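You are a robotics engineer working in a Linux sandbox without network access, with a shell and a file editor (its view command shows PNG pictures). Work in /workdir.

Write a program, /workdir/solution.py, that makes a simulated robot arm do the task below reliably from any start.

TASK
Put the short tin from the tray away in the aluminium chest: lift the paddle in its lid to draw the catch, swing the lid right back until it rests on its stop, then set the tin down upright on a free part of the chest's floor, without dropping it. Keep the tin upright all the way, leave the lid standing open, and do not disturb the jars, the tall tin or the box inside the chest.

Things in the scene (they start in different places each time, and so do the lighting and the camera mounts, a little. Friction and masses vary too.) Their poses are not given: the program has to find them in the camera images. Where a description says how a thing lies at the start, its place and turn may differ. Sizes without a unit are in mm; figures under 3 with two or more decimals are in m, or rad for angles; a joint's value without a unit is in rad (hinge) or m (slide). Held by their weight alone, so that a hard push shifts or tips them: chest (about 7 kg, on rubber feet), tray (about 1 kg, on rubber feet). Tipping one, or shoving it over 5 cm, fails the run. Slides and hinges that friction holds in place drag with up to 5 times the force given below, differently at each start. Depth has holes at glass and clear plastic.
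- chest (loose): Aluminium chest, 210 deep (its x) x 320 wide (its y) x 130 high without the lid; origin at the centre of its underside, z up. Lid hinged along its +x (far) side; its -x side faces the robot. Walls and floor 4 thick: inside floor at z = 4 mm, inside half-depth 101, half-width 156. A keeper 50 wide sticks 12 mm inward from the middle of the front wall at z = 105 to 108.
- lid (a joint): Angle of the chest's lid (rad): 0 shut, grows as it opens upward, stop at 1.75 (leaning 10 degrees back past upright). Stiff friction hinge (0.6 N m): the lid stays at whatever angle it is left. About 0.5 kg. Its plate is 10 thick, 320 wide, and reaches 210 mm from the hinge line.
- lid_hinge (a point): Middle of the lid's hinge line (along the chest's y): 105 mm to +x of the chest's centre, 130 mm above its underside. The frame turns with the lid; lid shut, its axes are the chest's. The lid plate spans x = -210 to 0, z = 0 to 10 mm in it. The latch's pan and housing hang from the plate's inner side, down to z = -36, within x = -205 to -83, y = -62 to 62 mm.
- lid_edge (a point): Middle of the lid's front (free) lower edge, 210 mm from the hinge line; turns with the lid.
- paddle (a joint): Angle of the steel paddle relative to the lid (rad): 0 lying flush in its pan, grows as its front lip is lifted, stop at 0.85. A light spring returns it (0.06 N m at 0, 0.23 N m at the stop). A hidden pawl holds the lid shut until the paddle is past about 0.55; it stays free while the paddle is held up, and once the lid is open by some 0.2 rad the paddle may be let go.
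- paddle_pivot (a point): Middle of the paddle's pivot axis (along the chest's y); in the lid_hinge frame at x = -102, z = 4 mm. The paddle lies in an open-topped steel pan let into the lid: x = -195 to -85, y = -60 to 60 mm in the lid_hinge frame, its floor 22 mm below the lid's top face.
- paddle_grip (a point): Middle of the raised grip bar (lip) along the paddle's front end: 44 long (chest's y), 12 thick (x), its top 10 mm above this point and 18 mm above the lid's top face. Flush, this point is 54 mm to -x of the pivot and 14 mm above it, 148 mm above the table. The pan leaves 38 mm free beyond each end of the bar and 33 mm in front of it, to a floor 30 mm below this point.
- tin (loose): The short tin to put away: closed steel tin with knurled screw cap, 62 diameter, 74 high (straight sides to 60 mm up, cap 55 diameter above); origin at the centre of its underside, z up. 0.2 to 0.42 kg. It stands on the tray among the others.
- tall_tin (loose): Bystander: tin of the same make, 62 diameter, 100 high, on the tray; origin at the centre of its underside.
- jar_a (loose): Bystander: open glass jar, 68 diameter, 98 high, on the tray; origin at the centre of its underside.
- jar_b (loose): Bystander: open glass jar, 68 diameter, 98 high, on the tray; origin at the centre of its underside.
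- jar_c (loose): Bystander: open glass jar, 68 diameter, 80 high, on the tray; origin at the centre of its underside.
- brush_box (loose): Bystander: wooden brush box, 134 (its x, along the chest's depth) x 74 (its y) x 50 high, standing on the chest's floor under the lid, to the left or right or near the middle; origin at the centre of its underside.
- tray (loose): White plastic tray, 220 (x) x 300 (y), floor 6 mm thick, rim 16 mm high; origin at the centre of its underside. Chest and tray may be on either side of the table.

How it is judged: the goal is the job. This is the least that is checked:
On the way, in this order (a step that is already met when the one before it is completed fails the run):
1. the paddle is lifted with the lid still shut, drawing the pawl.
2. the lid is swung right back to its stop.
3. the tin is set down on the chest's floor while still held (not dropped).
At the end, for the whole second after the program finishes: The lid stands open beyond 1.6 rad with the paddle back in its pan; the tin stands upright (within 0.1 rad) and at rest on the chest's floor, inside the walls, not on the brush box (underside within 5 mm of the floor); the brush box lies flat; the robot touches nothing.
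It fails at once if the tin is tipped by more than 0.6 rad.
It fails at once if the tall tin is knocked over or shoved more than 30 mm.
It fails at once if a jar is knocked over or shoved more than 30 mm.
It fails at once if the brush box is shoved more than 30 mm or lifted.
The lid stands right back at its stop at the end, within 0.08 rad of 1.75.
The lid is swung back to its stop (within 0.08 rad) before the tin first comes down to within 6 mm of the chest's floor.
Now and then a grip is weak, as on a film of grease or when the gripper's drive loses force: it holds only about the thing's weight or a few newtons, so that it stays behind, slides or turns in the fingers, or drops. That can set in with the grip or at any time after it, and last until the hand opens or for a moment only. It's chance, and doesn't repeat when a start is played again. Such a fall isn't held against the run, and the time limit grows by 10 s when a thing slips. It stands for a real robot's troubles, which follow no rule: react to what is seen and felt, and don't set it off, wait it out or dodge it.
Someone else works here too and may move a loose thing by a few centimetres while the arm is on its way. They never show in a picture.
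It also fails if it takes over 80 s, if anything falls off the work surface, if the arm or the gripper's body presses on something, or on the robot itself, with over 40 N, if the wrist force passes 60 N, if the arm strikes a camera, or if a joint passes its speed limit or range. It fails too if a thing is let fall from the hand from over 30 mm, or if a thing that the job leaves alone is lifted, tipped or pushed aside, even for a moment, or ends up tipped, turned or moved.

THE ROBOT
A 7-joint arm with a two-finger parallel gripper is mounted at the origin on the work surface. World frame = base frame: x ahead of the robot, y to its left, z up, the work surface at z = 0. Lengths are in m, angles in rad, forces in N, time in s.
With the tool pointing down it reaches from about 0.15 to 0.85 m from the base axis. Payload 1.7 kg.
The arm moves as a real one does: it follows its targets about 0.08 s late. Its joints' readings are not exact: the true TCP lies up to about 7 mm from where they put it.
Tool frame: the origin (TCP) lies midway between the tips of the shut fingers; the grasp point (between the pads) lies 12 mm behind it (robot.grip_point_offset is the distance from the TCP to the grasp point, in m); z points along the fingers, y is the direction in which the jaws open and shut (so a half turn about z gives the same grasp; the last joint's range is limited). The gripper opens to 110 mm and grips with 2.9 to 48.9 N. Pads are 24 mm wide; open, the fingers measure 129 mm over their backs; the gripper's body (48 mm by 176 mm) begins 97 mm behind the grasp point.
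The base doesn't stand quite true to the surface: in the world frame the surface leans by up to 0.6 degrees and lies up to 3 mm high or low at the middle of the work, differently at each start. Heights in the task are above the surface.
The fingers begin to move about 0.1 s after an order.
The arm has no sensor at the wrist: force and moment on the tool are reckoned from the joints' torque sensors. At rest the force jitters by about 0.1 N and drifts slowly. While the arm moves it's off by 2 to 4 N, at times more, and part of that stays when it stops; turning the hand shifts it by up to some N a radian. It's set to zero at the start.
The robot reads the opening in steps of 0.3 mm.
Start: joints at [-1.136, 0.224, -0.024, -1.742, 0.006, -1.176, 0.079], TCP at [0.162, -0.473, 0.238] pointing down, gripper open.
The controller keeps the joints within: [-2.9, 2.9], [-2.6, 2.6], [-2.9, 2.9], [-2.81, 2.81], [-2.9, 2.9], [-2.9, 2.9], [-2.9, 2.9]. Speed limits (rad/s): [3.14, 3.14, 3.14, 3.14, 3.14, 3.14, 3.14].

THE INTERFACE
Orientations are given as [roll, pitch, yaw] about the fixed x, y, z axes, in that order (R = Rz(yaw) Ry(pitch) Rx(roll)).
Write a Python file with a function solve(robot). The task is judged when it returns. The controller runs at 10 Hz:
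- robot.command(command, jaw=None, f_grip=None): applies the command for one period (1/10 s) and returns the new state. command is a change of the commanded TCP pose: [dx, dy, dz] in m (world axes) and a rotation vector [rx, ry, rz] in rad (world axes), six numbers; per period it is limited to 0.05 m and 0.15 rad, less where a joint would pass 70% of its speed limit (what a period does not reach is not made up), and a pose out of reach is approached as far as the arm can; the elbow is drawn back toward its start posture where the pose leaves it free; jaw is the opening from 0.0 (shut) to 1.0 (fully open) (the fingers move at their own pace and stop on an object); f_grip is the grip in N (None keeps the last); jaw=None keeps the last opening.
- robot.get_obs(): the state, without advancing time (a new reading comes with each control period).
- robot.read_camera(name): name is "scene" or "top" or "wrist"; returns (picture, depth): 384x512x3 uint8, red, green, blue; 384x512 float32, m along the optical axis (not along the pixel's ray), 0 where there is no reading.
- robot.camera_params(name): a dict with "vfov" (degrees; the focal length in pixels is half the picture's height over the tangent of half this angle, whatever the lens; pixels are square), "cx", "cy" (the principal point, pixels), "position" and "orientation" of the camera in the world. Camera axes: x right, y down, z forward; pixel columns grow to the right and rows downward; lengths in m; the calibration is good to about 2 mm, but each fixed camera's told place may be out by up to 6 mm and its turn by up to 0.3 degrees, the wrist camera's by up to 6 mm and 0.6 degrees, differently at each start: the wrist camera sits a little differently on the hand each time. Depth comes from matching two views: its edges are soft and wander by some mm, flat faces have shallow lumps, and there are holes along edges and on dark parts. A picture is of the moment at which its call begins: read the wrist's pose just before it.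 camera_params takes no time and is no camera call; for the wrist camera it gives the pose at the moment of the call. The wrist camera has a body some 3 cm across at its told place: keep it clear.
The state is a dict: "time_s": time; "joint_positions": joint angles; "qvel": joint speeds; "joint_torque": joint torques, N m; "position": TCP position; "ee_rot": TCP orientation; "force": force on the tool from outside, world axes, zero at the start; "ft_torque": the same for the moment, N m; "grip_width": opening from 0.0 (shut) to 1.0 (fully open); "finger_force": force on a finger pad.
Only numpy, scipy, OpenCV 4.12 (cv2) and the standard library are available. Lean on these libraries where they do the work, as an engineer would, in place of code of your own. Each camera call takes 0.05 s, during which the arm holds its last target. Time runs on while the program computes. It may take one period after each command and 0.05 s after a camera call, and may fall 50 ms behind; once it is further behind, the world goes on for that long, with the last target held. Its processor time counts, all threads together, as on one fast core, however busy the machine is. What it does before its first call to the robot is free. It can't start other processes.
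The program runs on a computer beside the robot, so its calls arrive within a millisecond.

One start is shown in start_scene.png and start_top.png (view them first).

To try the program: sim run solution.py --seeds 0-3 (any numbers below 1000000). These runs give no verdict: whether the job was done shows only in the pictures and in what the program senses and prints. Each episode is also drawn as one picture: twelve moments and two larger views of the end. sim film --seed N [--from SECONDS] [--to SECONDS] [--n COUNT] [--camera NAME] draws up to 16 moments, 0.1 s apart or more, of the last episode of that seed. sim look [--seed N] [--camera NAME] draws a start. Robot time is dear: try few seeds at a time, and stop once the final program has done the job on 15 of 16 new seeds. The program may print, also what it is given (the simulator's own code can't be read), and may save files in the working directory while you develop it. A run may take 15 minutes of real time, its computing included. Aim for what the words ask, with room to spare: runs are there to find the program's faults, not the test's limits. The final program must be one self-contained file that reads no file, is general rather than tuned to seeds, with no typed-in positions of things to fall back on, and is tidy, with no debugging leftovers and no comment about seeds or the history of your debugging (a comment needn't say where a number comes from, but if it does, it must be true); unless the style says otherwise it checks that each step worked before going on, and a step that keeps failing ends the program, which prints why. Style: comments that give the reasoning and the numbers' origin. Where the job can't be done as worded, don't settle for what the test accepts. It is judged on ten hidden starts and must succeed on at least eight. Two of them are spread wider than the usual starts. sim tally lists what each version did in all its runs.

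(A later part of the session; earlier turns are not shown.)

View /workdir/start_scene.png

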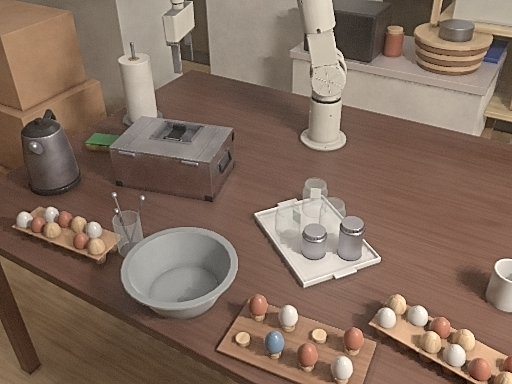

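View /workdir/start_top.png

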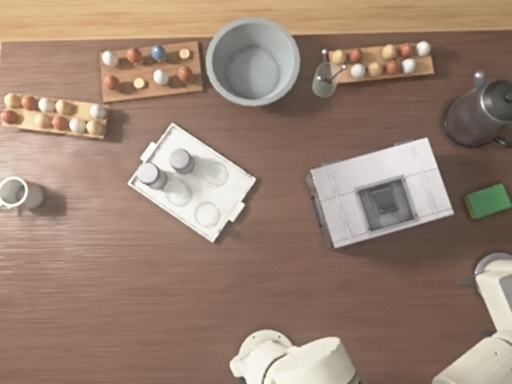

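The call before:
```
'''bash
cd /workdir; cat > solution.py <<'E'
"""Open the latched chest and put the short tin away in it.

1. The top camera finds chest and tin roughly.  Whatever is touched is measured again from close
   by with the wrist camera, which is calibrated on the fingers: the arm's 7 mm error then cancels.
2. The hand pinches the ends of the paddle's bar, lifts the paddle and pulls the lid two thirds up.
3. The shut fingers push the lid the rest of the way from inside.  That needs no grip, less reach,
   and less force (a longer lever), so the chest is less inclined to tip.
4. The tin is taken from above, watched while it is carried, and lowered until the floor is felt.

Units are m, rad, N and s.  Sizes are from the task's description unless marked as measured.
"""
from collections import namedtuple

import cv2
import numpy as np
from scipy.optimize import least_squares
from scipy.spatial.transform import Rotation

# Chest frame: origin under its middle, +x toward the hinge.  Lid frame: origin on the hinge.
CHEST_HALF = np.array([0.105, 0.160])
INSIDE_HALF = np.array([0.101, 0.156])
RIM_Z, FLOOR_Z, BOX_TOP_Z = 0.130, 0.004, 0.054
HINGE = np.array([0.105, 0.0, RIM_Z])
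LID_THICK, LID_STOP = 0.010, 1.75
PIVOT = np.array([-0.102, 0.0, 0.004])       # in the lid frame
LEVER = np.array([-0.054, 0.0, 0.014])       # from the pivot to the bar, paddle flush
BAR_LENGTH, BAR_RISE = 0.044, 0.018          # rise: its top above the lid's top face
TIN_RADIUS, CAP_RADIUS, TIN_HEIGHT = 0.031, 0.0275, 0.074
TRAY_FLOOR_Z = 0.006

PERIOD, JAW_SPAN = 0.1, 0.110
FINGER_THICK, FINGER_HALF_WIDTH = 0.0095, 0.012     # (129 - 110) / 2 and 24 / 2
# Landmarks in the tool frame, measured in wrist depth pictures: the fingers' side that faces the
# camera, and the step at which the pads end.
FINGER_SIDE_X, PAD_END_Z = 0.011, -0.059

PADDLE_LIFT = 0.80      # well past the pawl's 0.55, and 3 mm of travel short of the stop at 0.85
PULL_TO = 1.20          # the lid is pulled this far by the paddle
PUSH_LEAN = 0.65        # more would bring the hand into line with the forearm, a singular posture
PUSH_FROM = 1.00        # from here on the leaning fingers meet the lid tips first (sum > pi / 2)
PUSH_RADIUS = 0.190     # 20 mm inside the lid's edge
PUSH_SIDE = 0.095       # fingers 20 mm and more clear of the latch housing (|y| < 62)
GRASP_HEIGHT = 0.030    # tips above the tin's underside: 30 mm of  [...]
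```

```text
[ 0.0025 -0.003   0.0029] [ 0.5236  0.2861 -0.0001] -0.276 [array([ 0.4445, -0.0838,  0.0808])] 0.06
[0.0015 0.0029 0.0023] [ 0.5902 -0.2019 -0.0006] 0.245 [array([0.5442, 0.0637, 0.0783])] 0.05
[ 0.0038 -0.0022  0.0008] [ 0.5122  0.2632 -0.0001] -0.228 [array([ 0.5937, -0.0877,  0.0797])] 0.04
[-0.001  -0.0014  0.004 ] [ 0.5727 -0.2007 -0.0003] 0.055 [array([0.5346, 0.3683, 0.0802])] 0.04
[-0.0023 -0.0013 -0.0028] [ 0.5388  0.1987 -0.    ] -0.246 [array([ 0.5525, -0.135 ,  0.0809])] 0.04
[-0.0048 -0.0028 -0.0009] [ 0.4909 -0.2361 -0.    ] -0.123 [array([0.6341, 0.184 , 0.0801])] 0.04
[-0.0003 -0.0029  0.0056] [ 0.5096  0.1985 -0.0011] -0.069 [array([ 0.4485, -0.1522,  0.0788])] 0.05
[-0.0007  0.0005  0.0031] [ 0.5373 -0.1678 -0.0007] -0.152 [array([0.4416, 0.4085, 0.0803])] 0.04
seed 0: ran (37.22 s, 0.07 s of it while the program computed)
  peaks (forces smoothed over 0.04 s; joint_speed as a share of its limit): {'wrist_N': 22.79, 'joint_speed': 0.41}
  printed:
    DBG shift [-0.00291169  0.00202013 -0.0006626 ]
    DBG 0.0 0.01 [-2.4 -2.9  1.7] 0.0438 20.0
    DBG 0.0 0.04 [-0.9 -2.5 -3.1] 0.0438 20.0
    DBG 0.0 0.09 [-1.2 -2.6 -7.3] 0.0438 20.0
    DBG 0.0 0.16 [-2.6 -3.4 -8.4] 0.0438 20.0
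    DBG 0.0 0.23 [-4.7 -6.1 -6.7] 0.0438 20.0
    DBG 0.0 0.31 [-5.1 -5.9 -7. ] 0.0438 20.0
    DBG 0.0 0.4 [-6.  -6.6 -6. ] 0.0438 20.0
    DBG 0.0 0.49 [-6.4 -7.1 -7.7] 0.0438 20.0
    DBG 0.0 0.57 [-8.  -7.4 -5.1] 0.0438 20.0
    DBG 0.0 0.64 [-8.  -8.9 -5.7] 0.0438 20.0
    DBG 0.0 0.71 [-9.3 -6.8 -4.3] 0.0438 20.0
    DBG 0.0 0.76 [-7.6 -7.7 -4.9] 0.0438 20.0
    DBG 0.0 0.79 [-9.3 -7.2 -3.5] 0.0438 20.0
    DBG 0.0 0.8 [-9.5 -7.6 -1.9] 0.0438 20.0
    DBG 0.0 0.8 [-9.8 -7.2 -3.5] 0.0435 45.0
    DBG 0.01 0.8 [-7.1 -5.4 -7.4] 0.0435 45.0
    DBG 0.02 0.8 [ -2.7  -4.8 -14.6] 0.0435 45.0
    DBG 0.04 0.8 [ -4.1  -6.3 -14.4] 0.0435 45.0
    DBG 0.07 0.8 [ -5.1  -5.3 -15.2] 0.0435 45.0
    DBG 0.09 0.8 [ -5.7  -3.9 -14.9] 0.0435 45.0
    DBG 0.12 0.8 [ -7.6  -4.3 -15.5] 0.0435 45.0
    DBG 0.16 0.8 [ -8.3  -5.9 -14.8] 0.0435 45.0
    DBG 0.2 0.8 [ -6.6  -4.8 -16.4] 0.0435 45.0
    DBG 0.24 0.8 [ -7.1  -5.9 -14.8] 0.0435 45.0
    DBG 0.28 0.8 [ -8.3  -8.3 -15.2] 0.0435 45.0
    DBG 0.33 0.8 [ -7.8  -7.8 -16.4] 0.0435 45.0
    DBG 0.37 0.8 [ -8.   -6.5 -14.4] 0.0435 45.0
    DBG 0.42 0.8 [ -7.5  -8.7 -14.2] 0.0435 45.0
    DBG 0.47 0.8 [ -5.5  -8.6 -15. ] 0.0435 45.0
    DBG 0.52 0.8 [ -8.1  -9.9 -14.1] 0.0435 45.0
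    DBG 0.57 0.8 [ -8.8 -10.6 -14.9] 0.0435 45.0
    DBG 0.63 0.8 [ -8.2 -12.8 -14. ] 0.0435 45.0
    DBG 0.68 0.8 [ -7.7 -12.8 -14.3] 0.0435 45.0
    DBG 0.73 0.8 [ -7.9 -11.9 -13. ] 0.0435 45.0
    DBG 0.78 0.8 [ -8.1 -13.7 -13.7] 0.0435 45.0
    DBG 0.83 0.8 [-10.  -11.9 -13.4] 0.0435 45.0
    DBG 0.87 0.8 [ -8.1 -13.6 -12. ] 0.0435 45.0
    DBG 0.92 0.8 [ -8.8 -14.6 -13. ] 0.0435 45.0
    DBG 0.96 0.8 [ -9.  -15.8 -13.1] 0.0435 45.0
    DBG 1.0 0.8 [ -9.4 -13.8 -13.6] 0.0435 45.0
    DBG 1.04 0.8 [ -9.5 -15.1 -12.5] 0.0435 45.0
    DBG 1.08 0.8 [ -8.9 -15.9 -11.6] 0.0435 45.0
    DBG 1.11 0.8 [-10.3 -16.1 -13.5] 0.0435 45.0
    DBG 1.13 0.8 [-10.8 -15.2 -12.6] 0.0435 45.0
    DBG 1.16 0.8 [ -9.1 -15.7 -11.9] 0.0435 45.0
    DBG 1.18 0.8 [-10.1 -16.4 -11.9] 0.0435 45.0
    DBG 1.19 0.8 [-10.  -16.7 -12.6] 0.0435 45.0
    DBG 1.2 0.8 [-10.5 -17.  -12.7] 0.0435 45.0
    DBG 1.2 0.8 [-10.5 -16.2 -13.5] 0.0435 45.0
     12.6 s  lid pulled to 1.15 rad
    DBG push 1.007 [-0.1  0.5 -0.6] [-0.0054  0.0009 -0.0005]
    DBG push 1.019 [-0.4  2.   0.8] [-0.0015  0.0005  0.0002]
    DBG push 1.037 [ 1.2  1.  -1.7] [-0.0019  0.0005 -0.0006]
    DBG push 1.061 [ 0.7  1.4 -1.3] [-0.0028  0.0008 -0.0012]
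    DBG push 1.09 [ 0.2  0.4 -0.7] [-0.0033  0.0008 -0.0014]
    DBG push 1.123 [ 0.8  0.6 -0.9] [-0.0038  0.0009 -0.0016]
    DBG push 1.16 [-1.8 -0.4 -7. ] [-0.0044  0.001  -0.0019]
    DBG push 1.201 [-3.7 -1.9 -7.7] [-0.0061  0.0013 -0.0027]
    DBG push 1.243 [-3.2 -1.7 -7.8] [-0.0065  0.0012 -0.0025]
    DBG push 1.287 [-3.1 -0.7 -6.6] [-0.0066  0.0011 -0.0022]
    DBG push 1.332 [-3.8 -0.5 -7.1] [-0.0067  0.0009 -0.0019]
    DBG push 1.376 [-3.6 -0.9 -7.9] [-0.0067  0.0008 -0.0015]
    DBG push 1.42 [-2.5 -1.8 -6.3] [-0.0066  0.0005 -0.0012]
    DBG push 1.463 [-2.3 -2.4 -5.2] [-0.0063  0.0003 -0.0009]
    DBG push 1.503 [-3.1 -2.7 -5.6] [-0.006   0.0001 -0.0005]
    DBG push 1.54 [-1.3 -2.4 -5.3] [-0.0055 -0.0002 -0.0003]
    DBG push 1.574 [-1.8 -2.4 -6. ] [-0.005  -0.0005 -0.0001]
    DBG push 1.603 [-2.1 -1.7 -5.7] [-0.0044 -0.0008  0.0001]
    DBG push 1.627 [-1.6 -3.1 -5.7] [-0.0036 -0.0011  0.0002]
    DBG push 1.645 [-0.7 -4.  -5.1] [-0.0028 -0.0014  0.0002]
    DBG push 1.656 [ 0.2 -2.2 -6.1] [-0.0019 -0.0017  0.0002]
    DBG push 1.66 [-1.4 -1.6 -6.1] [-0.0009 -0.002   0.0001]
    DBG push 1.66 [-1.6 -0.  -6.5] [-0.0002 -0.0022  0.    ]
    DBG push 1.666 [-0.6  0.1 -5.8] [-0.0009 -0.0021  0.0001]
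    DBG push 1.672 [-2.6 -0.6 -5.1] [-0.0009 -0.0021  0.0001]
    DBG push 1.678 [-2.4 -1.  -4.8] [-0.0009 -0.0021  0.0001]
    DBG push 1.684 [-0.6 -2.  -5.4] [-0.001  -0.0021  0.0001]
    DBG push 1.69 [-1.5 -2.3 -3.7] [-0.001  -0.0021  0.0001]
    DBG push 1.696 [-1.5 -3.1 -4.5] [-0.0011 -0.0021  0.0001]
    DBG push 1.702 [-2.9 -2.7 -4.9] [-0.0011 -0.0021  0.0002]
    DBG push 1.708 [-1.9 -2.9 -4.6] [-0.0012 -0.002   0.0002]
    DBG push 1.714 [-1.  -2.6 -5.3] [-0.0012 -0.002   0.0002]
    DBG push 1.72 [-1.1 -2.2 -5.5] [-0.0012 -0.0021  0.0002]
    DBG push 1.726 [-1.3 -3.1 -3.2] [-0.0012 -0.0021  0.0002]
    DBG push 1.732 [-1.3 -3.6 -4.4] [-0.0012 -0.0021  0.0002]
    DBG push 1.738 [-2.  -2.1 -4.1] [-0.0012 -0.0021  0.0002]
    DBG push 1.744 [-1.2 -1.5 -5.5] [-0.0012 -0.0021  0.0002]
    DBG push 1.75 [-0.5 -2.2 -5.5] [-0.0012 -0.0022  0.0002]
    DBG push 1.756 [-0.7 -3.6 -6.9] [-0.0012 -0.0022  0.0002]
    DBG push 1.762 [ -4.   -3.7 -13.2] [-0.0018 -0.002   0.0002]
    DBG push 1.768 [ -6.6  -4.  -18.8] [-0.0025 -0.0018  0.0003]
    DBG push 1.774 [ -7.6  -5.1 -21.1] [-0.003  -0.0016  0.0004]
    DBG push 1.78 [ -7.2  -5.1 -20.9] [-0.0032 -0.0016  0.0005]
     20.4 s  lid pushed to 1.748 rad
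    DBG chest [0.51717293 0.29448367 0.00750512] -0.25331252813339233 [ 0.00262817 -0.0013671  -0.00086533] 0.002174698422391208
    DBG place [-0.035 -0.08   0.004] 0.0 0.029370928531446114
    DBG grasp [ 0.44682239 -0.08437214  0.08578879] -0.7866295905507035 0.088 0.029360375071743196
    DBG cap [ 0.44799969 -0.08477463  0.08464268]
    DBG cap [ 0.44699835 -0.08547253  0.08439298]
    DBG carry 27.72 [0.03   0.0204] 0.0614 40.0 [-4.4  0.  -6.7]
    DBG carry 27.97 [0.03   0.0156] 0.0614 40.0 [-5.7 -0.7 -6.1]
    DBG carry 28.22 [0.03  0.021] 0.0614 40.0 [-5.3 -0.5 -4.9]
    DBG carry 28.47 [0.03   0.0198] 0.0614 40.0 [-3.9  0.3 -4.2]
    DBG carry 28.72 [0.03   0.0163] 0.0614 40.0 [-1.7 -0.8 -4.6]
    DBG carry 28.97 [0.0301 0.0203] 0.0614 40.0 [-5.2 -0.5 -3.3]
    DBG carry 29.22 [0.03   0.0192] 0.0614 40.0 [-6.8 -1.2 -4.6]
    DBG carry 29.47 [0.03   0.0178] 0.0614 40.0 [-6.8 -3.5 -4.1]
    DBG carry 29.72 [0.03   0.0162] 0.0614 40.0 [-8.3 -3.  -3.6]
    DBG carry 29.97 [0.0301 0.0217] 0.0614 40.0 [-8.3 -3.8 -3.3]
    DBG carry 30.22 [0.03   0.0187] 0.0614 40.0 [-8.2 -3.4 -4.1]
    DBG carry 30.47 [0.0301 0.0216] 0.0614 40.0 [-7.  -3.9 -3.1]
    DBG carry 30.72 [0.0301 0.0238] 0.0614 40.0 [-8.5 -3.  -4.8]
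    DBG carry 30.97 [0.0301 0.0172] 0.0614 40.0 [-8.4 -3.1 -4.7]
    DBG carry 31.22 [0.0301 0.0199] 0.0614 40.0 [-7.5 -3.3 -4.8]
    DBG refit [-0.001277   -0.00151977  0.00120661]
    DBG down 0.009 [0.6 0.4 0.8]
    DBG down 0.008 [ 2.   0.6 -0.3]
    DBG down 0.007 [ 2.4  0.1 -0.9]
    DBG down 0.006 [ 3.2  0.6 -0.1]
    DBG down 0.005 [ 1.6  0.4 -0.7]
    DBG down 0.004 [ 1.7  0.2 -1.3]
    DBG down 0.003 [ 2.2 -0.2 -1.2]
    DBG down 0.002 [ 2.2  0.5 -0.9]
    DBG down 0.001 [ 1.2 -0.3  1. ]
    DBG down 0.0 [ 1.4 -0.8 -0.9]
    DBG down -0.001 [ 1.7 -0.  -0.8]
    DBG down -0.002 [ 0.2  0.  10. ]
    DBG end [0.46706497 0.22493921 0.08470199] [0.46559205 0.22370884 0.01063978]
    key 2973420 qmax [1.14 0.64 0.6  2.1  0.78 1.83 1.62] q6min 0.67 q4min 0.8
seed 1: ran (35.35 s, 0.05 s of it while the program computed)
  peaks (forces smoothed over 0.04 s; joint_speed as a share of its limit): {'wrist_N': 15.34, 'joint_speed': 0.47}
  printed:
    DBG shift [-2.74208233e-03  2.62919535e-04 -4.79344059e-05]
    DBG 0.0 0.01 [ 1.   0.9 -2.1] 0.0438 20.0
    DBG 0.0 0.04 [ 0.9 -0.4 -4. ] 0.0438 20.0
    DBG 0.0 0.09 [-0.1 -1.5 -7.2] 0.0438 20.0
    DBG 0.0 0.16 [ 0.8 -0.7 -8.3] 0.0438 20.0
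    DBG 0.0 0.23 [-1.2 -0.1 -9.4] 0.0438 20.0
    DBG 0.0 0.31 [-1.  -1.3 -7.3] 0.0438 20.0
    DBG 0.0 0.4 [-3.6 -1.1 -7.9] 0.0438 20.0
    DBG 0.0 0.49 [-4.9  0.7 -7.4] 0.0438 20.0
    DBG 0.0 0.57 [-4.8 -0.3 -5.6] 0.0438 20.0
    DBG 0.0 0.64 [-7.4  1.  -5.4] 0.0438 20.0
    DBG 0.0 0.71 [-6.5  0.9 -5.9] 0.0438 20.0
    DBG 0.0 0.76 [-6.1 -0.9 -8.5] 0.0438 20.0
    DBG 0.0 0.79 [-5.9  0.5 -5.7] 0.0438 20.0
    DBG 0.0 0.8 [-5.   0.4 -5.7] 0.0438 20.0
    DBG 0.0 0.8 [-4.8  0.3 -6.9] 0.0435 45.0
    DBG 0.01 0.8 [ -3.7  -1.3 -11. ] 0.0435 45.0
    DBG 0.02 0.8 [ -2.3  -1.5 -15.8] 0.0435 45.0
    DBG 0.04 0.8 [ -3.2  -2.1 -14.7] 0.0435 45.0
    DBG 0.07 0.8 [ -3.2  -3.7 -17.1] 0.0435 45.0
    DBG 0.09 0.8 [ -4.4  -2.4 -16.5] 0.0435 45.0
    DBG 0.12 0.8 [ -6.   -1.8 -16.7] 0.0435 45.0
    DBG 0.16 0.8 [ -4.4  -3.6 -16.3] 0.0435 45.0
    DBG 0.2 0.8 [ -4.8  -1.3 -16.6] 0.0435 45.0
    DBG 0.24 0.8 [ -3.3  -2.9 -16.8] 0.0435 45.0
    DBG 0.28 0.8 [ -3.1  -3.7 -16.2] 0.0435 45.0
    DBG 0.33 0.8 [ -2.7  -3.1 -14.7] 0.0435 45.0
    DBG 0.37 0.8 [ -2.7  -1.8 -15.5] 0.0435 45.0
    DBG 0.42 0.8 [ -1.9  -3.5 -14.1] 0.0435 45.0
    DBG 0.47 0.8 [ -3.2  -1.1 -16.1] 0.0435 45.0
    DBG 0.52 0.8 [ -2.1  -0.1 -14.7] 0.0435 45.0
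    DBG 0.57 0.8 [ -2.6   1.  -15.5] 0.0435 45.0
    DBG 0.63 0.8 [ -2.5   0.7 -16. ] 0.0435 45.0
    DBG 0.68 0.8 [ -0.7   1.1 -14.7] 0.0435 45.0
    DBG 0.73 0.8 [ -2.6   1.2 -13.3] 0.0435 45.0
    DBG 0.78 0.8 [ -0.2   0.3 -13.8] 0.0435 45.0
    DBG 0.83 0.8 [ -1.2   2.4 -13.2] 0.0435 45.0
    DBG 0.87 0.8 [ -1.3   2.3 -12.2] 0.0435 45.0
    DBG 0.92 0.8 [ -0.2   2.3 -13.3] 0.0435 45.0
    DBG 0.96 0.8 [ -0.6   1.6 -10.6] 0.0435 45.0
    DBG 1.0 0.8 [ -0.6   0.3 -10.7] 0.0435 45.0
    DBG 1.04 0.8 [  0.    2.  -11.9] 0.0435 45.0
    DBG 1.08 0.8 [ -1.4   1.9 -11. ] 0.0435 45.0
    DBG 1.11 0.8 [-0.   0.6 -9.9] 0.0435 45.0
    DBG 1.13 0.8 [-0.   2.  -9.7] 0.0435 45.0
    DBG 1.16 0.8 [-1.7  1.  -9. ] 0.0435 45.0
    DBG 1.18 0.8 [ -2.2   2.  -10.3] 0.0435 45.0
    DBG 1.19 0.8 [ -0.7   0.9 -10.4] 0.0435 45.0
    DBG 1.2 0.8 [ -0.6   0.6 -10.4] 0.0435 45.0
    DBG 1.2 0.8 [-1.1  0.6 -8.7] 0.0435 45.0
     11.2 s  lid pulled to 1.15 rad
    DBG push 1.002 [0.6 0.  0.3] [-0.0057 -0.0016 -0.0007]
    DBG push 1.013 [ 1.2 -1.3 -1.3] [-0.0019 -0.0009 -0.0001]
    DBG push 1.032 [ 0.1 -0.3 -1.5] [-0.0018 -0.0009 -0.0006]
    DBG push 1.056 [ 1.1  0.1 -1.1] [-0.0026 -0.0013 -0.0011]
    DBG push 1.085 [ 1.9 -0.2  0.2] [-0.0032 -0.0014 -0.0014]
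    DBG push 1.119 [ 1.  -1.1 -0.2] [-0.0037 -0.0015 -0.0016]
    DBG push 1.156 [ 0.6 -0.6 -0.1] [-0.0042 -0.0016 -0.0017]
    DBG push 1.197 [-3.7  0.5 -6.9] [-0.0055 -0.0019 -0.0023]
    DBG push 1.24 [-4.1 -0.4 -7.5] [-0.0071 -0.0025 -0.0028]
    DBG push 1.284 [-6.4 -0.9 -8.3] [-0.0071 -0.0026 -0.0023]
    DBG push 1.329 [-2.9  0.7 -6.5] [-0.007  -0.0026 -0.0018]
    DBG push 1.374 [-3.9  0.3 -6.9] [-0.0069 -0.0027 -0.0013]
    DBG push 1.418 [-3.6  1.3 -6.6] [-0.0067 -0.0027 -0.0008]
    DBG push 1.461 [-3.  -1.2 -5.1] [-0.0065 -0.0027 -0.0003]
    DBG push 1.502 [-4.1 -1.  -6.7] [-0.0062 -0.0027  0.0001]
    DBG push 1.539 [-4.4 -0.8 -7.3] [-0.0056 -0.0027  0.0005]
    DBG push 1.573 [-3.9 -0.8 -5.9] [-0.005  -0.0026  0.0008]
    DBG push 1.602 [-1.9  0.4 -6. ] [-0.0043 -0.0024  0.0011]
    DBG push 1.626 [-4.6 -1.7 -6.1] [-0.0035 -0.0023  0.0013]
    DBG push 1.645 [-4.7 -2.  -5.4] [-0.0025 -0.0021  0.0013]
    DBG push 1.656 [-4.8 -1.4 -6.1] [-0.0014 -0.0017  0.0013]
    DBG push 1.66 [-4.2 -1.  -5.1] [-0.0003 -0.0014  0.001 ]
    DBG push 1.66 [-3.7 -3.9 -5.8] [ 0.0001 -0.001   0.0007]
    DBG push 1.666 [-3.5 -3.7 -5.6] [-0.0007 -0.0011  0.0006]
    DBG push 1.672 [-4.4 -3.1 -5.6] [-0.0008 -0.0011  0.0006]
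    DBG push 1.678 [-4.2 -3.7 -6.7] [-0.0007 -0.001   0.0006]
    DBG push 1.684 [-3.9 -4.3 -6.2] [-0.0007 -0.001   0.0006]
    DBG push 1.69 [-3.  -3.6 -5.1] [-0.0007 -0.001   0.0006]
    DBG push 1.696 [-3.2 -3.7 -6.1] [-0.0007 -0.001   0.0006]
    DBG push 1.702 [-3.2 -3.3 -5.3] [-0.0007 -0.001   0.0006]
    DBG push 1.708 [-3.3 -2.2 -5. ] [-0.0007 -0.001   0.0006]
    DBG push 1.714 [-3.4 -4.1 -5.4] [-0.0007 -0.0009  0.0006]
    DBG push 1.72 [-3.1 -4.1 -4.8] [-0.0006 -0.0009  0.0006]
    DBG push 1.726 [-2.9 -4.1 -4.6] [-0.0006 -0.001   0.0007]
    DBG push 1.732 [-3.8 -3.2 -4.3] [-0.0006 -0.001   0.0007]
    DBG push 1.738 [-2.1 -2.6 -4.9] [-0.0006 -0.001   0.0007]
    DBG push 1.744 [-4.6 -1.9 -5.4] [-0.0006 -0.001   0.0007]
    DBG push 1.75 [-3.8 -3.  -4.7] [-0.0006 -0.001   0.0007]
    DBG push 1.756 [-3.3 -3.2 -5.6] [-0.0006 -0.001   0.0007]
    DBG push 1.762 [-3.2 -3.9 -4.7] [-0.0006 -0.0009  0.0007]
    DBG push 1.768 [-4.1 -5.3 -4.9] [-0.0006 -0.0009  0.0007]
    DBG push 1.774 [-3.5 -4.8 -4.3] [-0.0006 -0.0008  0.0006]
    DBG push 1.78 [-5.1 -3.  -9.6] [-0.0008 -0.0008  0.0005]
     19.0 s  lid pushed to 1.773 rad
    DBG chest [ 0.5942013  -0.21397772  0.00261406] 0.269126832485199 [ 0.00115644 -0.00050718 -0.00026547] -0.0012114548080788268
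    DBG place [-0.035 -0.065  0.004] 0.0 0.029370928531446086
    DBG grasp [0.55360315 0.05862404 0.08297768] 0.1055022319017833 0.088 0.04577416166003044
    DBG cap [0.55323956 0.05817932 0.08201266]
    DBG cap [0.55317926 0.05793862 0.08192119]
    DBG carry 25.65 [0.0304 0.0052] 0.0614 40.0 [ 1.8  7.6 -7.2]
    DBG carry 25.9 [0.0304 0.0026] 0.0614 40.0 [ 2.2  8.5 -6.6]
    DBG carry 26.15 [0.0304 0.0057] 0.0614 40.0 [ 1.4  7.8 -4.6]
    DBG carry 26.4 [0.0304 0.0043] 0.0614 40.0 [ 1.4  6.7 -5.6]
    DBG carry 26.65 [0.0304 0.0045] 0.0614 40.0 [ 4.8  6.5 -2.3]
    DBG carry 26.9 [0.0304 0.0024] 0.0614 40.0 [ 2.2  7.7 -3.3]
    DBG carry 27.05 [0.0304 0.0028] 0.0614 40.0 [ 3.4  7.9 -3. ]
    DBG carry 27.3 [0.0304 0.0021] 0.0614 40.0 [ 1.1 10.1 -4.8]
    DBG carry 27.55 [0.0304 0.003 ] 0.0614 40.0 [ 1.5  9.7 -4.6]
    DBG carry 27.8 [0.0304 0.0039] 0.0614 40.0 [ 1.9  9.9 -3.9]
    DBG carry 28.05 [0.0304 0.0045] 0.0614 40.0 [ 2.2  8.7 -4.2]
    DBG carry 28.3 [0.0304 0.0037] 0.0614 40.0 [ 1.6 11.2 -4.9]
    DBG carry 28.55 [0.0305 0.0028] 0.0614 40.0 [ 2.2  9.4 -3.8]
    DBG carry 28.8 [0.0305 0.0021] 0.0614 40.0 [ 1.5  9.8 -3.8]
    DBG carry 29.05 [0.0305 0.0057] 0.0614 40.0 [ 2.8  8.9 -4.3]
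    DBG carry 29.2 [0.0305 0.0011] 0.0614 40.0 [ 1.7  8.8 -4. ]
    DBG refit [-1.35225655e-03 -5.05785611e-05 -5.96243136e-04]
    DBG down 0.009 [-0.6 -0.3 -0.7]
    DBG down 0.008 [-1.2  0.8 -0.5]
    DBG down 0.007 [-0.9 -0.  -0.2]
    DBG down 0.006 [-0.9 -0.6 -0.6]
    DBG down 0.005 [-1.1 -0.4 -0.1]
    DBG down 0.004 [-1.6 -0.5 -0. ]
    DBG down 0.003 [-1.8  1.1  0.1]
    DBG down 0.002 [-1.6  0.5 -1.1]
    DBG down 0.001 [-2.1  0.8  0.4]
    DBG down -0.0 [-0.9  1.7 -0.7]
    DBG down -0.001 [-0.4  1.1  0.4]
    DBG down -0.002 [-2.1  1.   4.6]
    DBG down -0.003 [-1.8  1.   9.4]
    DBG end [ 0.58026532 -0.28839832  0.08041597] [ 0.5789065  -0.28610554  0.00634858]
    key 2900531 qmax [1.14 0.74 0.37 1.94 0.6  1.85 1.15] q6min 0.59 q4min 0.65
seed 0 drawn, picture: /workdir/pics/film_12_0.png
seed 1 drawn, picture: /workdir/pics/film_12_1.png
2 run
```

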